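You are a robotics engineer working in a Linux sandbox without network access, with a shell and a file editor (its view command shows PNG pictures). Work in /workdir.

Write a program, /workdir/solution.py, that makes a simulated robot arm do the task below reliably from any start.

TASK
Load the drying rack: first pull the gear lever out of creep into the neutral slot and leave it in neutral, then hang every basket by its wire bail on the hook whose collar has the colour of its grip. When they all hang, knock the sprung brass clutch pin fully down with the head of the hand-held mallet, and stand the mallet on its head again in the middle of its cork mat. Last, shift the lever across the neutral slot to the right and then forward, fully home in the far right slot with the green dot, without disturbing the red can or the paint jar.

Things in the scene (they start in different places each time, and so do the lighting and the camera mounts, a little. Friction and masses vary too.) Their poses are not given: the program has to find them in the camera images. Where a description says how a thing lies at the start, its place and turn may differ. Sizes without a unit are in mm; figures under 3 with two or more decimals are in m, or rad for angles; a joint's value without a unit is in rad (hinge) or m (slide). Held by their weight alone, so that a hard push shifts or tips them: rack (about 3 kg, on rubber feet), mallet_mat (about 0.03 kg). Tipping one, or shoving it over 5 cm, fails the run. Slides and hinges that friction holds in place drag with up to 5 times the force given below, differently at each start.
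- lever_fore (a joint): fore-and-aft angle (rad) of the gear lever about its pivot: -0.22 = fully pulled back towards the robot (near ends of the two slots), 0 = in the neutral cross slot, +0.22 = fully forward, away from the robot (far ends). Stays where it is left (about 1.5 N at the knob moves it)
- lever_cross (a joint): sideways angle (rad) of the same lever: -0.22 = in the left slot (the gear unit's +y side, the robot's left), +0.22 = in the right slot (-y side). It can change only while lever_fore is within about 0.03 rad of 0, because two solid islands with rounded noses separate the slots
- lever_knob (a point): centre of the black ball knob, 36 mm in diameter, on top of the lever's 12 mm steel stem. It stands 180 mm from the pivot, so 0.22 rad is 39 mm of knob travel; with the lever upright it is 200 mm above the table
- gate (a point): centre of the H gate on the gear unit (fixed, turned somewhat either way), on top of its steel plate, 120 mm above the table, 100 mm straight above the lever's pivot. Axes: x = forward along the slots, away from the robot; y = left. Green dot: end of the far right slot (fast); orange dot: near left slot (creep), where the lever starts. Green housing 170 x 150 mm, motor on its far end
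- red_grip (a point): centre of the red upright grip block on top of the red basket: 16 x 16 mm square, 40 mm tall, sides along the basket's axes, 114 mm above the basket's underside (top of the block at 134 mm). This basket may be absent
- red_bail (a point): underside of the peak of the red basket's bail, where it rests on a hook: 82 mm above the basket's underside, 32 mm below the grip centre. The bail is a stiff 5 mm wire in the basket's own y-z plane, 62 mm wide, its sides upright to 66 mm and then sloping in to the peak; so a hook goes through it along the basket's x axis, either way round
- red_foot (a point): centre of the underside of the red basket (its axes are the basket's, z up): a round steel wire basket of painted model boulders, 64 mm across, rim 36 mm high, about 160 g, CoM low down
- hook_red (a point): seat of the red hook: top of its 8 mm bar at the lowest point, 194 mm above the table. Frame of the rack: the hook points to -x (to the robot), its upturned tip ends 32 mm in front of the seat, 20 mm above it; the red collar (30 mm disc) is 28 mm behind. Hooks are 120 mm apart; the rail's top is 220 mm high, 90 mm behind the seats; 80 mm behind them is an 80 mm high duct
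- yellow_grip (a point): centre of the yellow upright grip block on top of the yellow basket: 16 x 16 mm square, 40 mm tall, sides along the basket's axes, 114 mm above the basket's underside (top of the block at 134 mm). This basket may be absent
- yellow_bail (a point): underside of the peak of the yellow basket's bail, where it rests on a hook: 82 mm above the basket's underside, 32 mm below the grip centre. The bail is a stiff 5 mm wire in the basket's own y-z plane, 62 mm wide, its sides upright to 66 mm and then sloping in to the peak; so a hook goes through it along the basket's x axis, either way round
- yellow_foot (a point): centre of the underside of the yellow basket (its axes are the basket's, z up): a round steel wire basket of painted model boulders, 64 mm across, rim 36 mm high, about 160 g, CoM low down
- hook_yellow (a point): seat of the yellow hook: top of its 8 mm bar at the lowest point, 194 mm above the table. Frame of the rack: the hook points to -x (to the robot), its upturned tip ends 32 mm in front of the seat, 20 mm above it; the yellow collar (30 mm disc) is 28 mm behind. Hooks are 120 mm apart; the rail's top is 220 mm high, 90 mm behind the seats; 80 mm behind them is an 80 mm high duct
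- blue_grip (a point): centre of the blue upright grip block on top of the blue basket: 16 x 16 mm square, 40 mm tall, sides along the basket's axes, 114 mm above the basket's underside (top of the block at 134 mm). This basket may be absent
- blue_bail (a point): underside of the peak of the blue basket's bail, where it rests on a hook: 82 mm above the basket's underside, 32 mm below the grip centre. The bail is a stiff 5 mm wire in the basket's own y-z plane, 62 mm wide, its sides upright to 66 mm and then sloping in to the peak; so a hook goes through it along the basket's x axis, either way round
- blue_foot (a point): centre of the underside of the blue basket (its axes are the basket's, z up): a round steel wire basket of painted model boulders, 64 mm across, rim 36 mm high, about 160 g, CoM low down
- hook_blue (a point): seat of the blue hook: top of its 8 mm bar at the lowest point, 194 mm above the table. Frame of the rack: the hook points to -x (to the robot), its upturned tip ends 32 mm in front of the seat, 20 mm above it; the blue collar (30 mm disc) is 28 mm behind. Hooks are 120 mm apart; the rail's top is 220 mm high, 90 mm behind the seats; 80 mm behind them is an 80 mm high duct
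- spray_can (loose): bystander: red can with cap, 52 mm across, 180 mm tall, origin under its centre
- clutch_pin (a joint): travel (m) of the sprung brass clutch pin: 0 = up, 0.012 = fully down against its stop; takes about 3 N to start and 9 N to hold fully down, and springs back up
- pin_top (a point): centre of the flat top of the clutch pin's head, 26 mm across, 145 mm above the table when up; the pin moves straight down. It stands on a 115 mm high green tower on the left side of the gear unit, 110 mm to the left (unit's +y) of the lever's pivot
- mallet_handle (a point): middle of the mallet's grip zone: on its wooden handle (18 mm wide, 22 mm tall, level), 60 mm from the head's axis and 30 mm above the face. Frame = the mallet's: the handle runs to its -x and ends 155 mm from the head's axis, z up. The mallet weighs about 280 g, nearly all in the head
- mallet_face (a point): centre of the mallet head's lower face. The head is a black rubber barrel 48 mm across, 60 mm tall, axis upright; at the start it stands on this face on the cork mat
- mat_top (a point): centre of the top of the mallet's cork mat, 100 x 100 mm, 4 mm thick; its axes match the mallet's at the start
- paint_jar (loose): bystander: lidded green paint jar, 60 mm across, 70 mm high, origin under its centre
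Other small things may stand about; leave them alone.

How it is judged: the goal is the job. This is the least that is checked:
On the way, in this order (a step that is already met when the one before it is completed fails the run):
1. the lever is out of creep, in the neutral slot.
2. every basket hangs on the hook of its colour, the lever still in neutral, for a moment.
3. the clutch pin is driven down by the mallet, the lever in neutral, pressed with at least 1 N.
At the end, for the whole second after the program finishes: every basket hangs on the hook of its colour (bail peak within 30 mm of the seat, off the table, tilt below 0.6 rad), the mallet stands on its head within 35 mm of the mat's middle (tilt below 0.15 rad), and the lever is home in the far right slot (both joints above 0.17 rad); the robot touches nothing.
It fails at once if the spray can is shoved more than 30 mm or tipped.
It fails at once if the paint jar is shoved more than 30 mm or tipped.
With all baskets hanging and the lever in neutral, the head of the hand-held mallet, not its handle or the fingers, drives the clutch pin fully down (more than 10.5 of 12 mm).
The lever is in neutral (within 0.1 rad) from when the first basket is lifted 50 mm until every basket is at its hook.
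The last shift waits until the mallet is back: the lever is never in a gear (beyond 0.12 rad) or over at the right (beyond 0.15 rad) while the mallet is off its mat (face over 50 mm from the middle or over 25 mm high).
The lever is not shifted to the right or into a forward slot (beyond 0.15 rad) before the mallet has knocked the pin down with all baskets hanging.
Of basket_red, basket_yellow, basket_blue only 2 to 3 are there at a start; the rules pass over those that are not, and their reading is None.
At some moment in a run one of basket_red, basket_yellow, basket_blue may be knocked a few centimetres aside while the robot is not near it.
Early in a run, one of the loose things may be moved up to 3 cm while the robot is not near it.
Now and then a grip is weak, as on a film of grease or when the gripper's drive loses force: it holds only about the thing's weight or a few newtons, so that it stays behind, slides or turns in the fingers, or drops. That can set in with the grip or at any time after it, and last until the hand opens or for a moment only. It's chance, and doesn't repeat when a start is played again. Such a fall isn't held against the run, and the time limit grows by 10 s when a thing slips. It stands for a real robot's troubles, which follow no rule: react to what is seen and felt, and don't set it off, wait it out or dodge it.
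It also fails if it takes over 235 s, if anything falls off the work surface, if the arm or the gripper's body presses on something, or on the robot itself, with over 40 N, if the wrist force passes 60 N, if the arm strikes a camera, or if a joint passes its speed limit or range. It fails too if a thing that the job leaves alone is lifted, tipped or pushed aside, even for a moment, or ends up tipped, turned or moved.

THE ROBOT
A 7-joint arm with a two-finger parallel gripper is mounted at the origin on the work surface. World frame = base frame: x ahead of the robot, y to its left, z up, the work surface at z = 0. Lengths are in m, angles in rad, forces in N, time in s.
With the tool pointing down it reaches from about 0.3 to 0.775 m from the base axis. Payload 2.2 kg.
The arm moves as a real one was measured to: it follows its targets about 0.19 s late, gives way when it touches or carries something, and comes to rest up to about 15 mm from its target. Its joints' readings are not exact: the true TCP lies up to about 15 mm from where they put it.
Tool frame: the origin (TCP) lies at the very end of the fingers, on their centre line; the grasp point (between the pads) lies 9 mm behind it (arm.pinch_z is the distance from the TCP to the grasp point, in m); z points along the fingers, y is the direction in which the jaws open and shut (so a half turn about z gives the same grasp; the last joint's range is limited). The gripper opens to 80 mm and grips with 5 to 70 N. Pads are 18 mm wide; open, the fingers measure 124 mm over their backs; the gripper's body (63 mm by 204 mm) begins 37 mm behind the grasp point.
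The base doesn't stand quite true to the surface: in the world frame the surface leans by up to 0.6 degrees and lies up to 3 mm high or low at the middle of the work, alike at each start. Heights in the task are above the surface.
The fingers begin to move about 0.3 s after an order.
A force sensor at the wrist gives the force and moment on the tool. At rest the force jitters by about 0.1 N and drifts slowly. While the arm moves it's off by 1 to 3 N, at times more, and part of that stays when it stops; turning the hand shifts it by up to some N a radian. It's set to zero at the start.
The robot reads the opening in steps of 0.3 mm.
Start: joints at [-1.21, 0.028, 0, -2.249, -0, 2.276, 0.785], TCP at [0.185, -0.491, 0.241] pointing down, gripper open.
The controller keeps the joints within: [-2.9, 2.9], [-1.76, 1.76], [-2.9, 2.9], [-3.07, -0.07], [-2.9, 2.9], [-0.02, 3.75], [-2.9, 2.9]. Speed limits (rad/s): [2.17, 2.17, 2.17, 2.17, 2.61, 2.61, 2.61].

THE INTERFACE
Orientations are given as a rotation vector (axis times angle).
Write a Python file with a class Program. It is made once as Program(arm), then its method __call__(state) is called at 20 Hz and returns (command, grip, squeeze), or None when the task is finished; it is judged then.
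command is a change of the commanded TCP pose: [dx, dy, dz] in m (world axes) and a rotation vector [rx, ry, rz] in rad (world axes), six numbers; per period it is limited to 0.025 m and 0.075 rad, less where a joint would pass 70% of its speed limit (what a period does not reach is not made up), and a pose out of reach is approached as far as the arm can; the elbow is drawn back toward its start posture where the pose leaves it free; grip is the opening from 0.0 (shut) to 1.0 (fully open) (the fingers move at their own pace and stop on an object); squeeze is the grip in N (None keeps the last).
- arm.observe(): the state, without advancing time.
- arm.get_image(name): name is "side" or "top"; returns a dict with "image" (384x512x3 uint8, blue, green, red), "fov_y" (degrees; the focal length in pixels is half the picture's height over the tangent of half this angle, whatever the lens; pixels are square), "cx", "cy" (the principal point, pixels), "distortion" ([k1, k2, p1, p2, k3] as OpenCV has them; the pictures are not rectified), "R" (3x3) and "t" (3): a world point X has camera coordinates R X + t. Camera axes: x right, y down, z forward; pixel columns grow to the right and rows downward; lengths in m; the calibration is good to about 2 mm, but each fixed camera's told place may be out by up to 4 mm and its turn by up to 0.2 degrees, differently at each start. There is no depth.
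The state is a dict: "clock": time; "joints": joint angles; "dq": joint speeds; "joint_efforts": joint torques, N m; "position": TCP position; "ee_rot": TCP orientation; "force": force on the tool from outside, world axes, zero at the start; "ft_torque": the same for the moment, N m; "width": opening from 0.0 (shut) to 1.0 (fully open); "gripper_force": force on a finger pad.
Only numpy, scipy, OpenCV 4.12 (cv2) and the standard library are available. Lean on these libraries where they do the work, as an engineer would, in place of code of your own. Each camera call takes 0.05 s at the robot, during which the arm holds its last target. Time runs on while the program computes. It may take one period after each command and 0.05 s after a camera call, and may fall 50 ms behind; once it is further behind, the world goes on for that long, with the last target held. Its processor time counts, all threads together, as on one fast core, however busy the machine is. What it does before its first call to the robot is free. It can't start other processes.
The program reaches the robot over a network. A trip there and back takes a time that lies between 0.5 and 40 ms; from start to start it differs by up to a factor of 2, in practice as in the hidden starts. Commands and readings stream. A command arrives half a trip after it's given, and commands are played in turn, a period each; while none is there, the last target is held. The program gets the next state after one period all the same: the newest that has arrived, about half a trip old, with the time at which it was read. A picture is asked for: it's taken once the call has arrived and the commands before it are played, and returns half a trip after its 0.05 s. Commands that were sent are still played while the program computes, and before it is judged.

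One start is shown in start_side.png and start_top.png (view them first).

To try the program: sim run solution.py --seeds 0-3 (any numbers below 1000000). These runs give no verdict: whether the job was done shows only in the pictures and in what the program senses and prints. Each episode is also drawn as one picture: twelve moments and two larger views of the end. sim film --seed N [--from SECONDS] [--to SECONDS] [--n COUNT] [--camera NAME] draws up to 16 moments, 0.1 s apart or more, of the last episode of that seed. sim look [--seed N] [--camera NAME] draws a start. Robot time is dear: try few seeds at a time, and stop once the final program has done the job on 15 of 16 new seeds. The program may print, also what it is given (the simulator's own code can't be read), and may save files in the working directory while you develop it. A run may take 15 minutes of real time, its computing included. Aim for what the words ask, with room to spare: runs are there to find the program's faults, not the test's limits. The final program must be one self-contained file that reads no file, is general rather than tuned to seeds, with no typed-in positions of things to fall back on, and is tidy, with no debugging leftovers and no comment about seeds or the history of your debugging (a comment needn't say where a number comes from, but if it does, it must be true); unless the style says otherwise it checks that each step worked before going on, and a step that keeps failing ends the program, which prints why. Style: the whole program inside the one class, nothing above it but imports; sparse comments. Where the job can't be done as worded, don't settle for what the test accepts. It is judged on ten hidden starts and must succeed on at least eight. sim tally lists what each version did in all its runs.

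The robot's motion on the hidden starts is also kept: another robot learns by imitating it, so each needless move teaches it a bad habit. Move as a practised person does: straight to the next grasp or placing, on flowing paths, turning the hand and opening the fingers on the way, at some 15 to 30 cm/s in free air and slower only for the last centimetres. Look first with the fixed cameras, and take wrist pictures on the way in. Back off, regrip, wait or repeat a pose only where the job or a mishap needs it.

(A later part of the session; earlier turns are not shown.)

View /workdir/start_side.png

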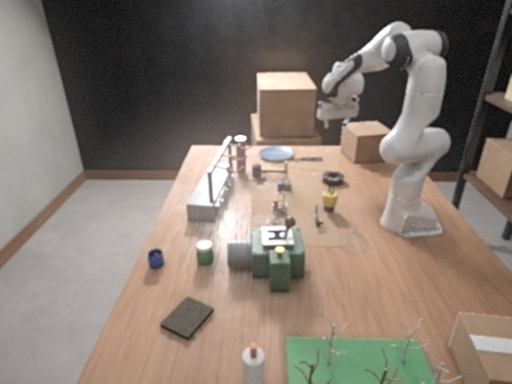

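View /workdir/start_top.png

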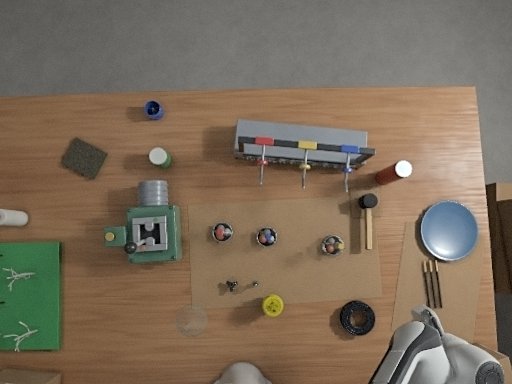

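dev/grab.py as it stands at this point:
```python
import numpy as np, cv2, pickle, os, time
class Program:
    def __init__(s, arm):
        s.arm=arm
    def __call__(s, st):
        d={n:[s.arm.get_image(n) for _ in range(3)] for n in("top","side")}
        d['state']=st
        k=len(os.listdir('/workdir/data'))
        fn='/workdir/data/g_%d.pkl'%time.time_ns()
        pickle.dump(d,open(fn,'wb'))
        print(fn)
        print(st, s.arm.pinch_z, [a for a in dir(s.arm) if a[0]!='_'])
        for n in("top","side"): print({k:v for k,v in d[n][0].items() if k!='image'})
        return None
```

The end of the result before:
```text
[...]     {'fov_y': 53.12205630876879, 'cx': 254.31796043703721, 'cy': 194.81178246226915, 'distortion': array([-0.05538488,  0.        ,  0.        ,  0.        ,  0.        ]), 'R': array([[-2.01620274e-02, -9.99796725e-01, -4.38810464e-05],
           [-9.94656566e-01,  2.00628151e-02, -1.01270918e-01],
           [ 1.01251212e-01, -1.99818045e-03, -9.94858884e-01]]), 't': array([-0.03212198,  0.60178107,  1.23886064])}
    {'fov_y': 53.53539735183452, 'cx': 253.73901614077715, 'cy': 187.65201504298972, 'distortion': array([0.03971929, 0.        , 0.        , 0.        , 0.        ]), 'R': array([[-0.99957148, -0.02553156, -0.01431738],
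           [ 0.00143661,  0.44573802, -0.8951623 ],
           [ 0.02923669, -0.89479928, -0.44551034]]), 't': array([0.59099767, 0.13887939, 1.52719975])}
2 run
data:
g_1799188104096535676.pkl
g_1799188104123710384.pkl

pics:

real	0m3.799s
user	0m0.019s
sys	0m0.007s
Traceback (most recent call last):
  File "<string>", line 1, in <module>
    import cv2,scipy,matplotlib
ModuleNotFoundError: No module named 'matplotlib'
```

```bash
cd /workdir; rm data/*; sed -i '/print(st/d;/print({k/d' dev/grab.py; sim run dev/grab.py --seeds 0-15 | awk '/^seed/{s=$2; sub(":","",s)} /pkl/{system("mv "$1" data/s"s".pkl")}'; ls data pics
cat > dev/v.py <<'E'
import pickle,cv2,numpy as np,sys
def load(s): return pickle.load(open(f'/workdir/data/s{s}.pkl','rb'))
if __name__=='__main__':
  for n in('top','side'):
    for k in range(2):
      ims=[load(s)[n][0]['image'] for s in range(k*8,k*8+8)]
      ims=[cv2.resize(i[70:340,40:470] if n=='top' else i[80:350,70:500],None,fx=1.5,fy=1.5,interpolation=cv2.INTER_CUBIC) for i in ims]+[np.zeros((405,645,3),np.uint8)]
      cv2.imwrite(f'/tmp/{n}{k}.png',np.vstack([np.hstack(ims[i*3:i*3+3]) for i in range(3)]))
  d=load(0)
  cv2.imwrite('/tmp/a.png',cv2.resize(d['top'][0]['image'][105:305,90:430],None,fx=5,fy=5,interpolation=cv2.INTER_CUBIC))
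  cv2.imwrite('/tmp/b.png',cv2.resize(d['side'][0]['image'][60:300,160:400],None,fx=6,fy=6,interpolation=cv2.INTER_CUBIC))
  for s in range(16):
    d=load(s); print([np.round(-d[n][0]['R'].T@d[n][0]['t'],3) for n in('top','side')])
E
python3 dev/v.py
```

View /tmp/a.png

View /tmp/b.png

View /tmp/top0.png

View /tmp/top1.png

View /tmp/side0.png

```text
data:
s0.pkl
s1.pkl
s10.pkl
s11.pkl
s12.pkl
s13.pkl
s14.pkl
s15.pkl
s2.pkl
s3.pkl
s4.pkl
s5.pkl
s6.pkl
s7.pkl
s8.pkl
s9.pkl

pics:
[array([ 0.487, -0.052,  1.271]), array([0.546, 1.305, 0.799])]
[array([ 0.472, -0.042,  1.293]), array([0.546, 1.32 , 0.813])]
[array([ 0.482, -0.024,  1.296]), array([0.542, 1.322, 0.835])]
[array([ 0.495, -0.041,  1.298]), array([0.526, 1.327, 0.799])]
[array([ 0.473, -0.055,  1.298]), array([0.562, 1.293, 0.828])]
[array([ 0.481, -0.029,  1.285]), array([0.53 , 1.317, 0.818])]
[array([ 0.509, -0.056,  1.286]), array([0.547, 1.304, 0.811])]
[array([ 0.47 , -0.05 ,  1.277]), array([0.528, 1.3  , 0.818])]
[array([ 0.503, -0.032,  1.287]), array([0.562, 1.308, 0.836])]
[array([ 0.481, -0.043,  1.297]), array([0.56 , 1.321, 0.822])]
[array([ 0.508, -0.05 ,  1.303]), array([0.564, 1.322, 0.837])]
[array([ 0.48 , -0.049,  1.303]), array([0.553, 1.303, 0.839])]
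[array([ 0.492, -0.035,  1.286]), array([0.53 , 1.323, 0.83 ])]
[array([ 0.506, -0.045,  1.298]), array([0.533, 1.312, 0.828])]
[array([ 0.503, -0.043,  1.29 ]), array([0.538, 1.302, 0.817])]
[array([ 0.478, -0.037,  1.297]), array([0.541, 1.316, 0.829])]
```

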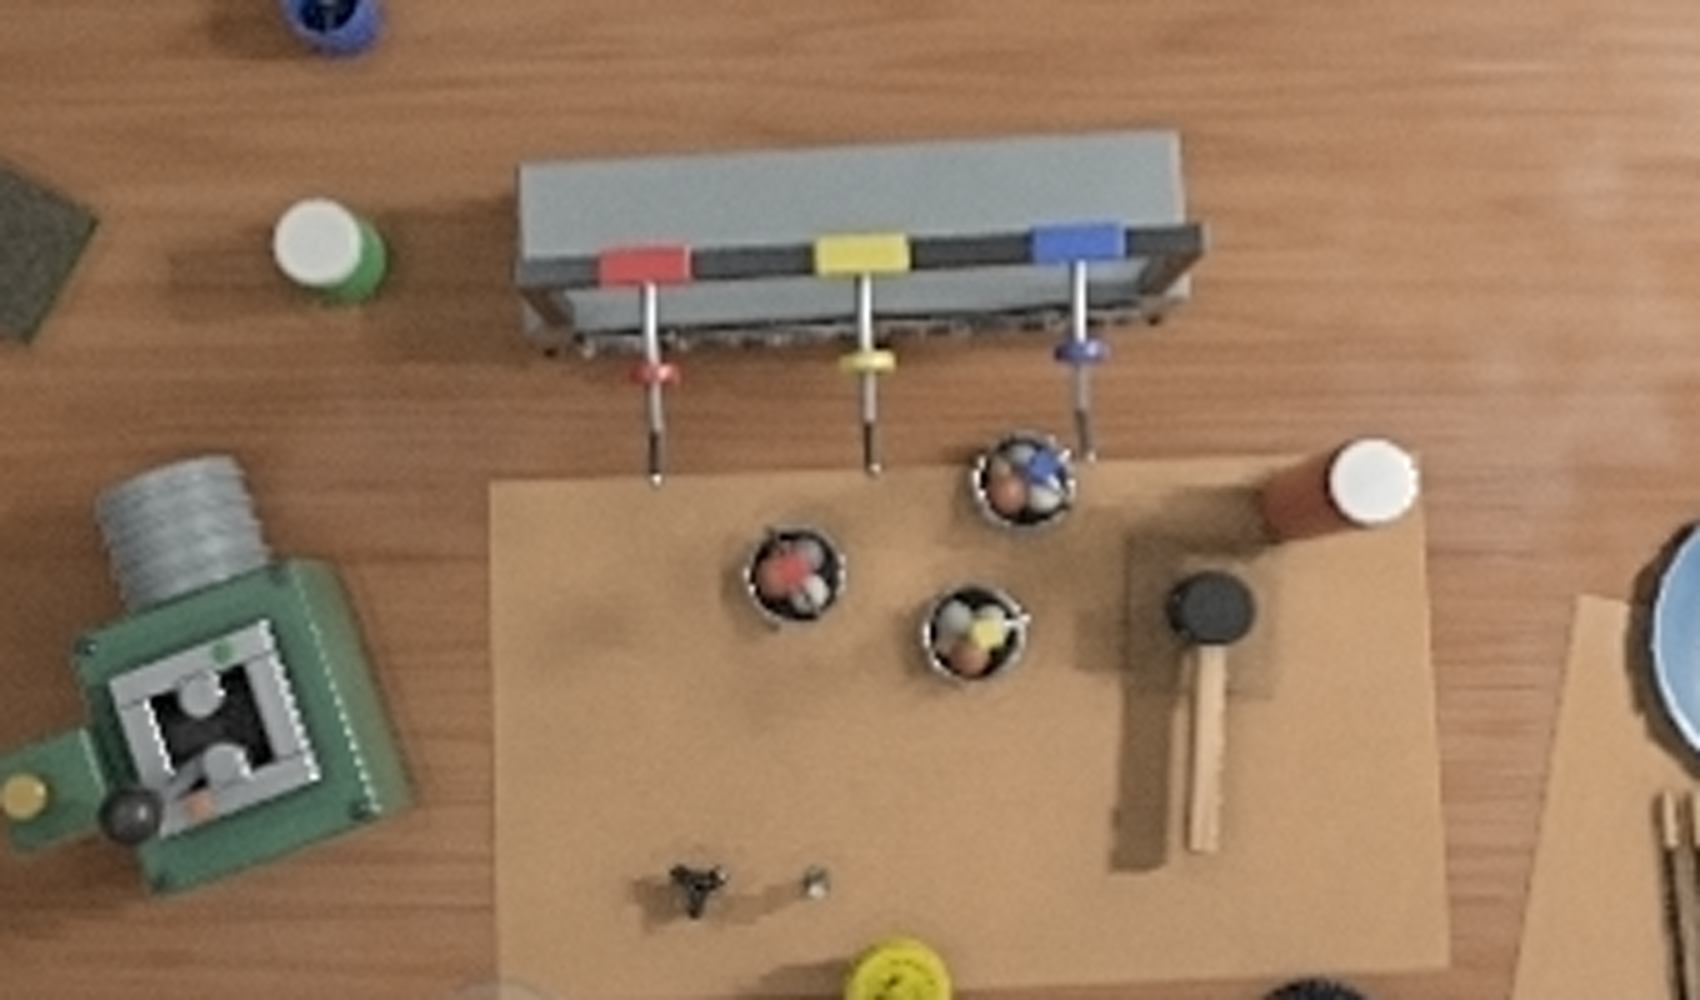

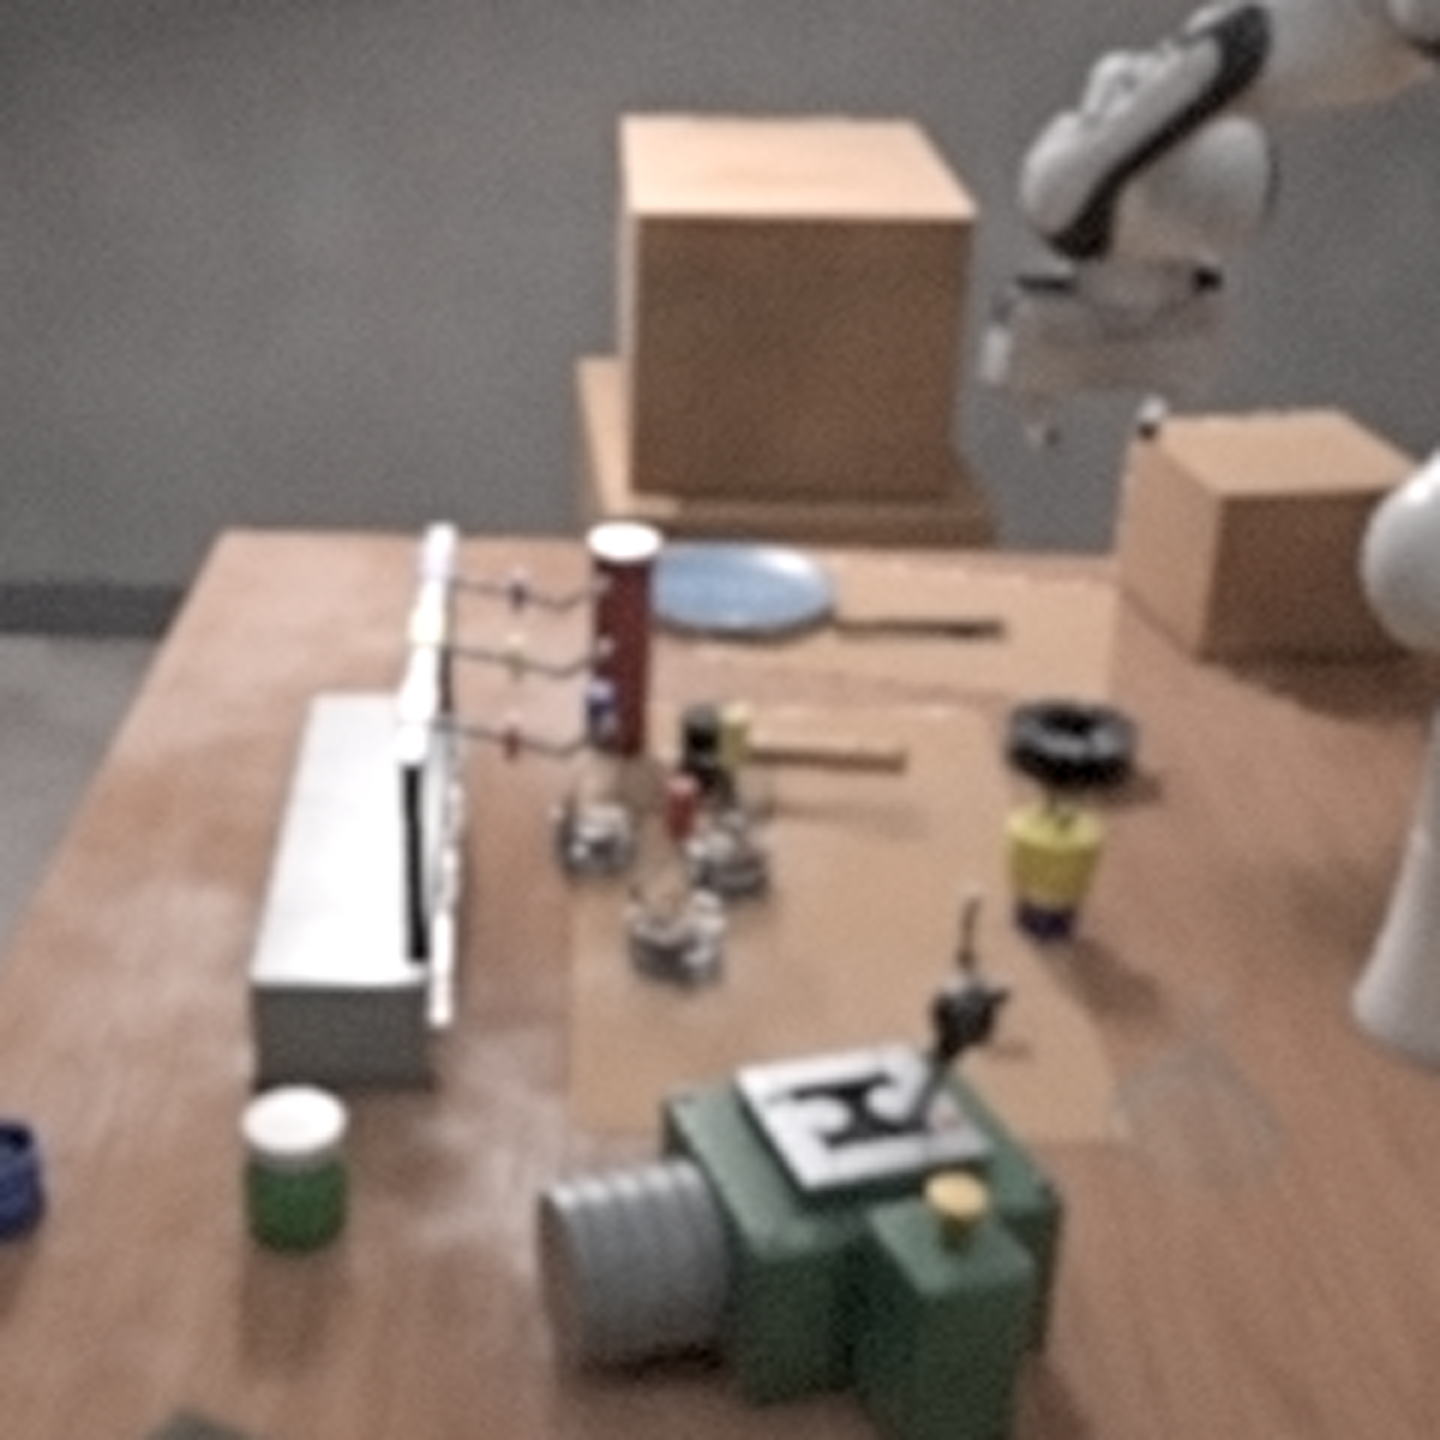

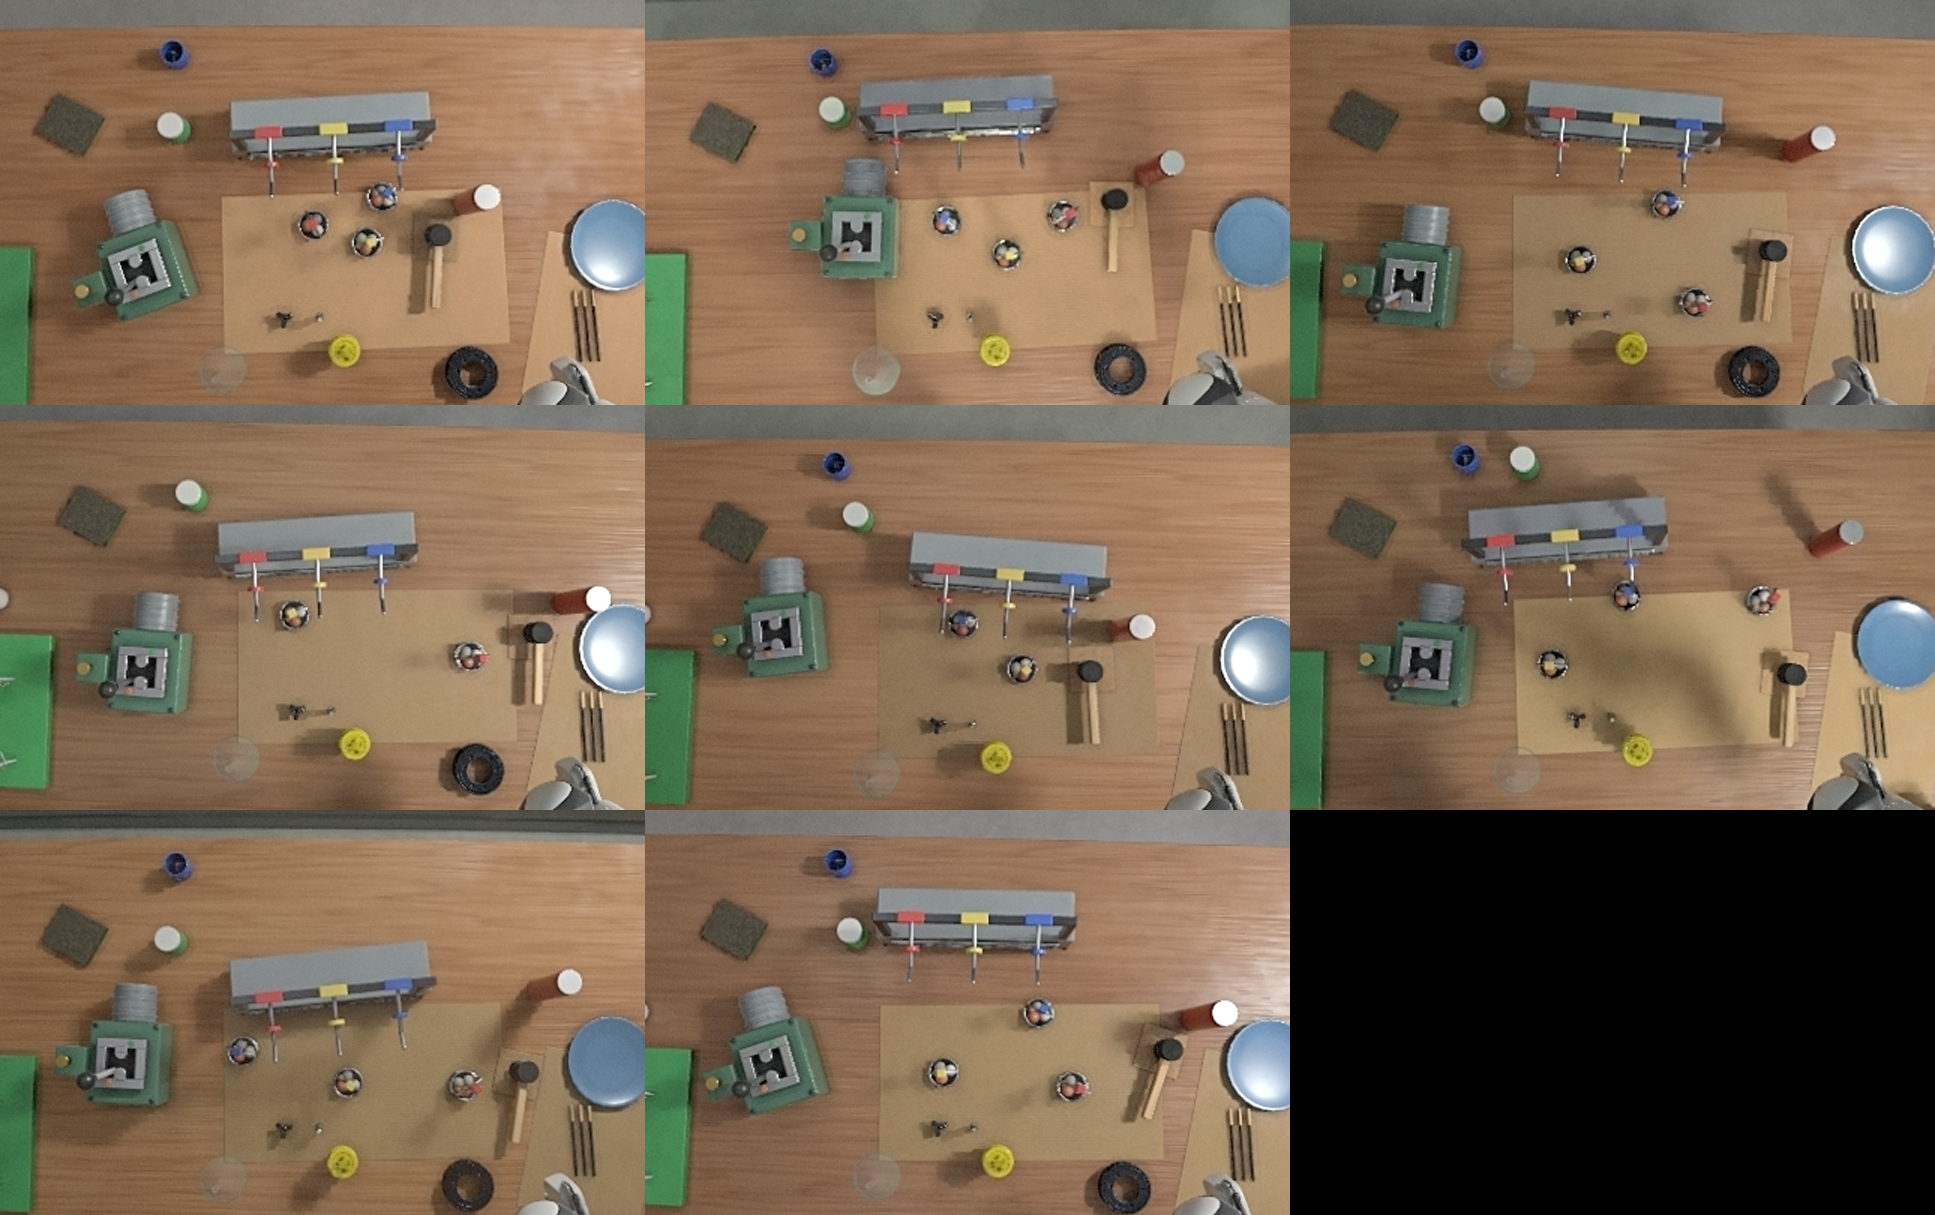

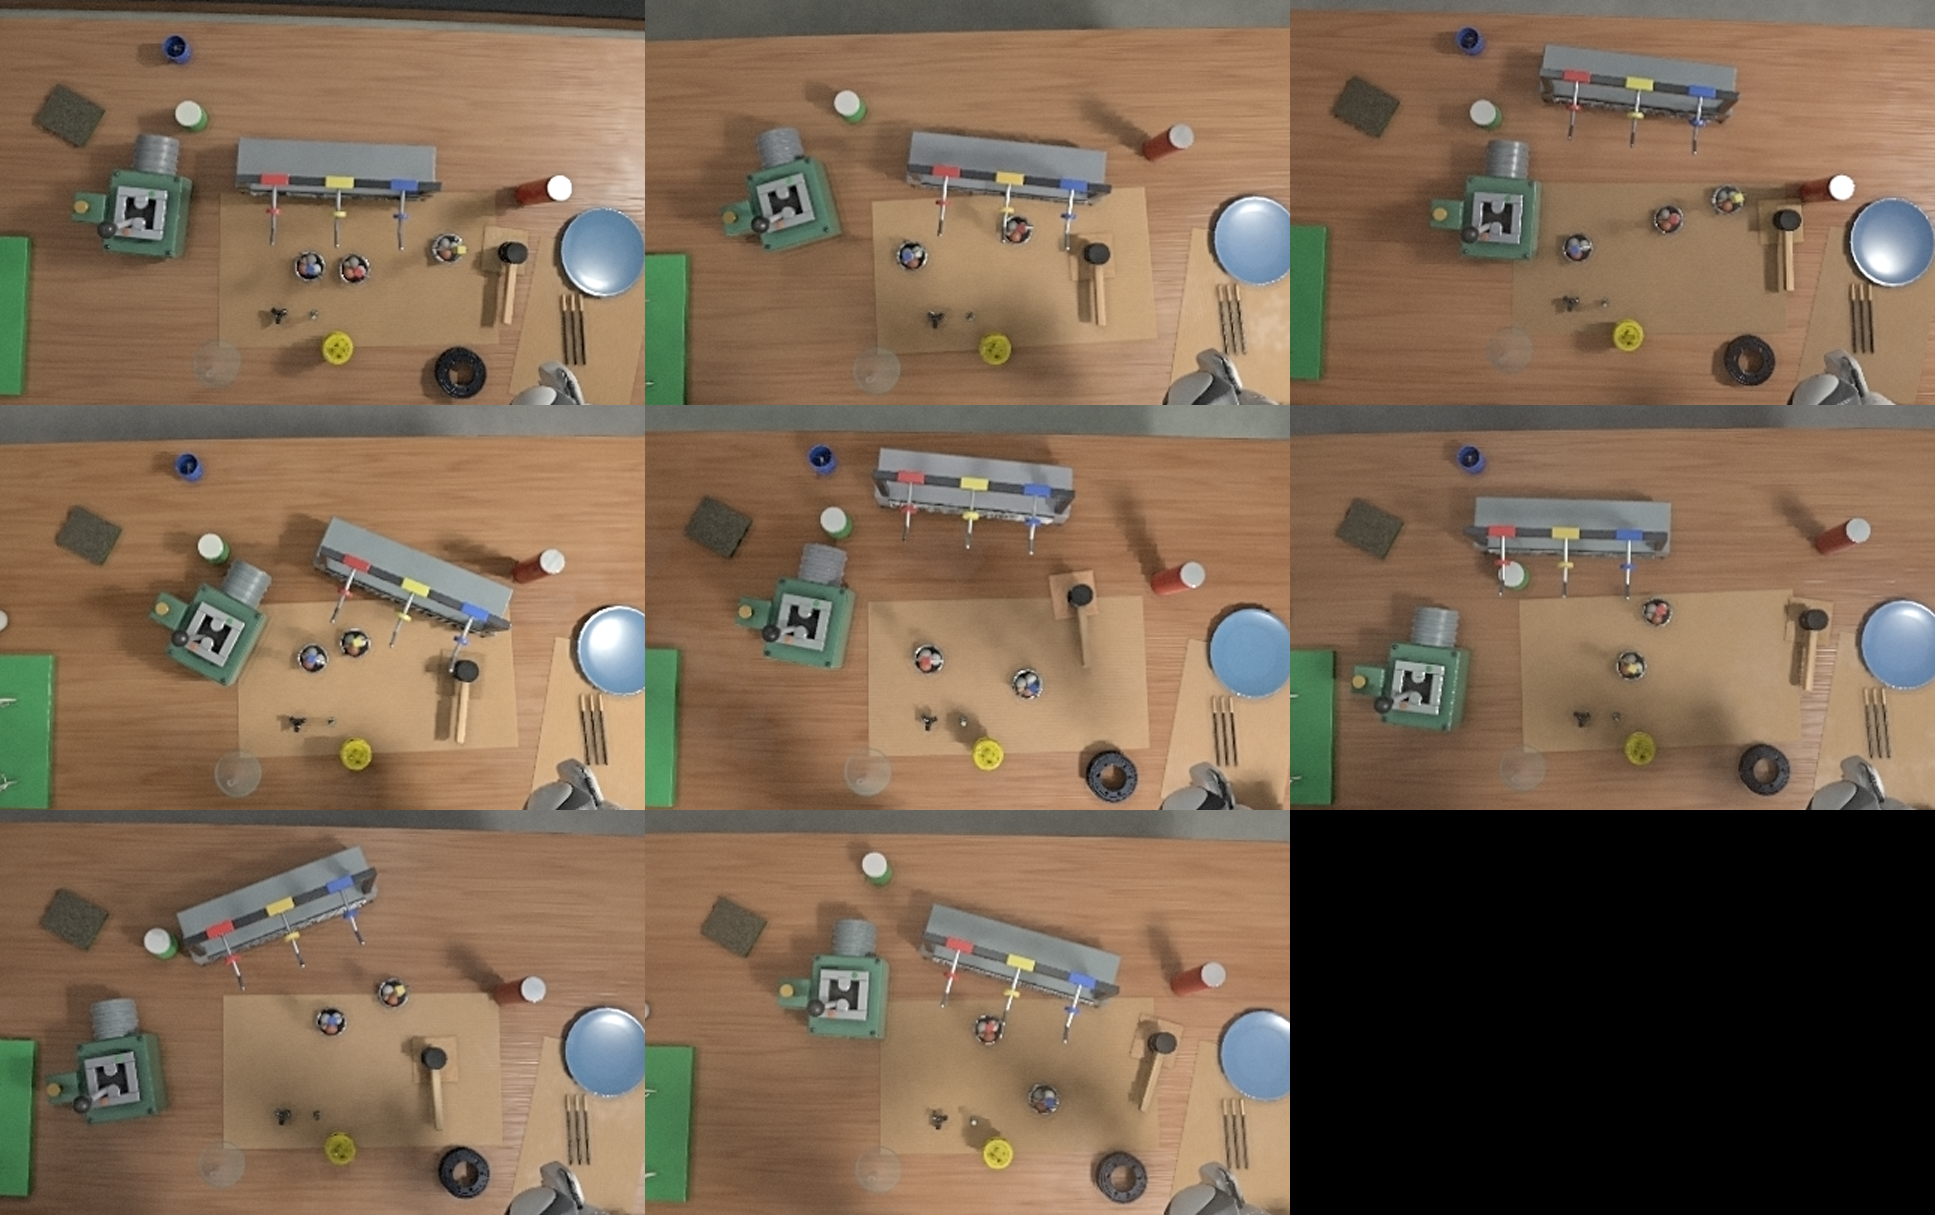

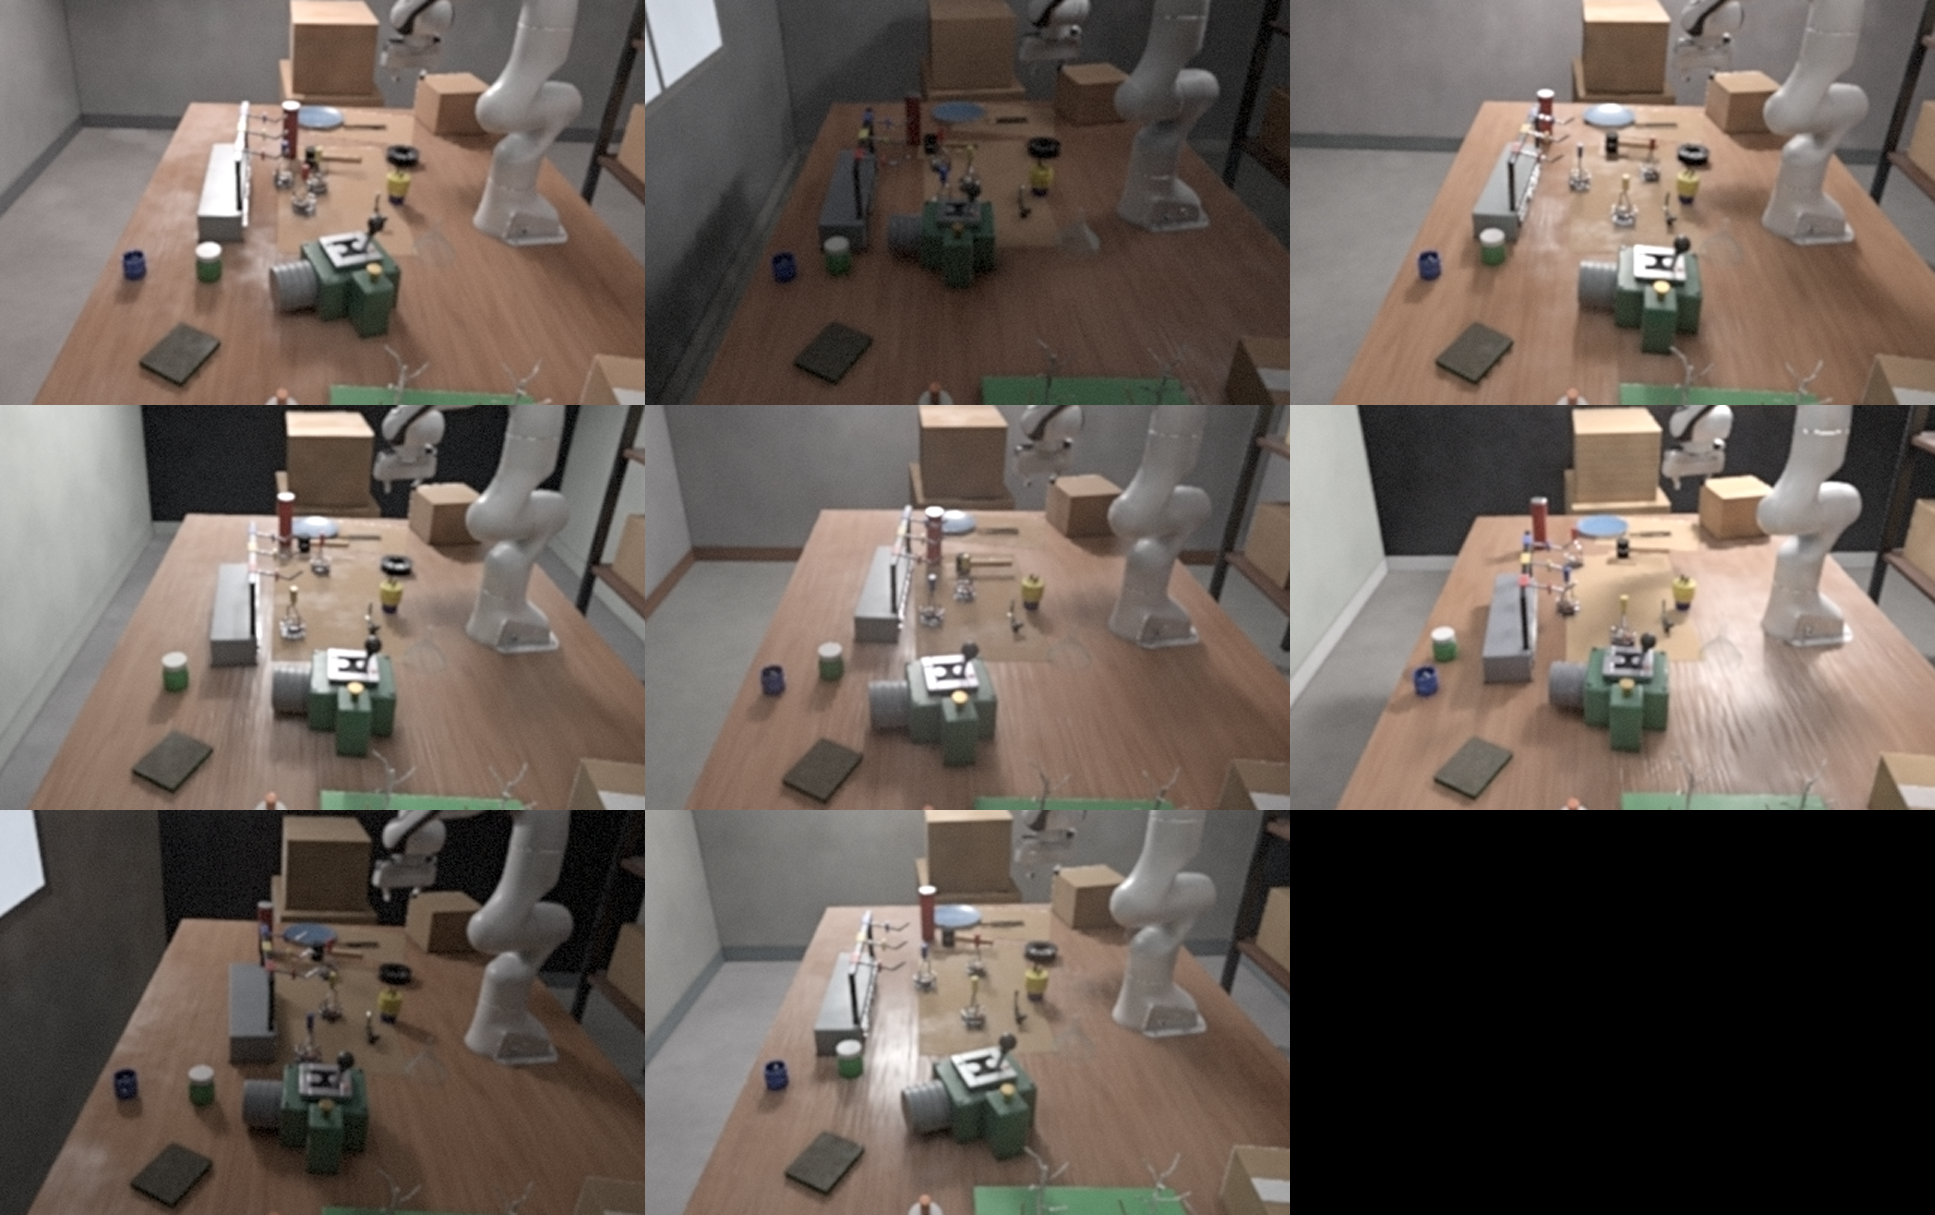

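```bash
cd /workdir; cat > dev/cam.py <<'E'
import pickle,cv2,numpy as np
def load(s): return pickle.load(open(f'/workdir/data/s{s}.pkl','rb'))
def K(c):
    f=192/np.tan(np.radians(c['fov_y'])/2); return np.array([[f,0,c['cx']],[0,f,c['cy']],[0,0,1]])
def proj(c,X):
    X=np.asarray(X,float); p=X@c['R'].T+c['t']; u=p[...,:2]/p[...,2:]; r=(u*u).sum(-1,keepdims=True)
    return u*(1+c['distortion'][0]*r)*K(c)[0,0]+[c['cx'],c['cy']]
def back(c,uv,z):
    n=cv2.undistortPoints(np.array(uv,float).reshape(-1,1,2),K(c),c['distortion'])[0,0]
    d=c['R'].T@np.r_[n,1];o=-c['R'].T@c['t'];return o+d*(z-o[2])/d[2]
def avg(l):
    c=dict(l[0]);c['image']=np.mean([i['image'] for i in l],0).astype(np.float32);return c
def ortho(c,ctr,z,half,res,yaw=0,interp=cv2.INTER_CUBIC):
    a=np.arange(half,-half-1e-9,-res);X,Y=np.meshgrid(a,a,indexing='ij')
    cs,sn=np.cos(yaw),np.sin(yaw)
    P=np.stack([ctr[0]+cs*X-sn*Y,ctr[1]+sn*X+cs*Y,0*X+z],-1);m=proj(c,P).astype(np.float32)
    return cv2.remap(c['image'],m[...,0],m[...,1],interp)
def grid(ims,n):
    ims=[np.clip(i,0,255).astype(np.uint8) for i in ims]
    while len(ims)%n: ims.append(ims[0]*0)
    return np.vstack([np.hstack(ims[i:i+n]) for i in range(0,len(ims),n)])
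def crop(c,uv,h,k,w=None):
    w=w or h
    M=np.array([[1/k,0,uv[0]-w],[0,1/k,uv[1]-h]])
    return cv2.warpAffine(c['image'],M,(2*w*k,2*h*k),flags=cv2.INTER_CUBIC|cv2.WARP_INVERSE_MAP)
E
cat > dev/b.py <<'E'
from cam import *
B={0:[(313,225),(367,243),(382,196)],1:[(946,220),(1006,254),(1062,215)],2:[(1580,260),(1665,204),(1694,302)],3:[(293,615),(468,656)],4:[(963,623),(1021,669)],5:[(1552,663),(1626,596),(1761,600)],6:[(243,1050),(347,1082),(464,1085)],7:[(943,1072),(1038,1013),(1072,1086)]}
o=[];o2=[]
for s,l in B.items():
  d=load(s);c=avg(d['top']);e=avg(d['side'])
  for u,v in l:
    uv=((u%645)/1.5+40,(v%405)/1.5+70)
    o.append(crop(c,uv,16,10)); X=back(c,uv,.03); X[2]=.07
    o2.append(crop(e,proj(e,X),22,7))
cv2.imwrite('/tmp/a.png',grid(o,6));cv2.imwrite('/tmp/b.png',grid(o2,6))
a=[i['image'].astype(float) for i in d['top']];print((a[0]-a[1]).std())
a=[i['image'].astype(float) for i in d['side']];print((a[0]-a[1]).std())
E
cd dev; python3 b.py
```

View /tmp/a.png

View /tmp/b.png

```text
2.7034155977164924
2.779459034667494
```

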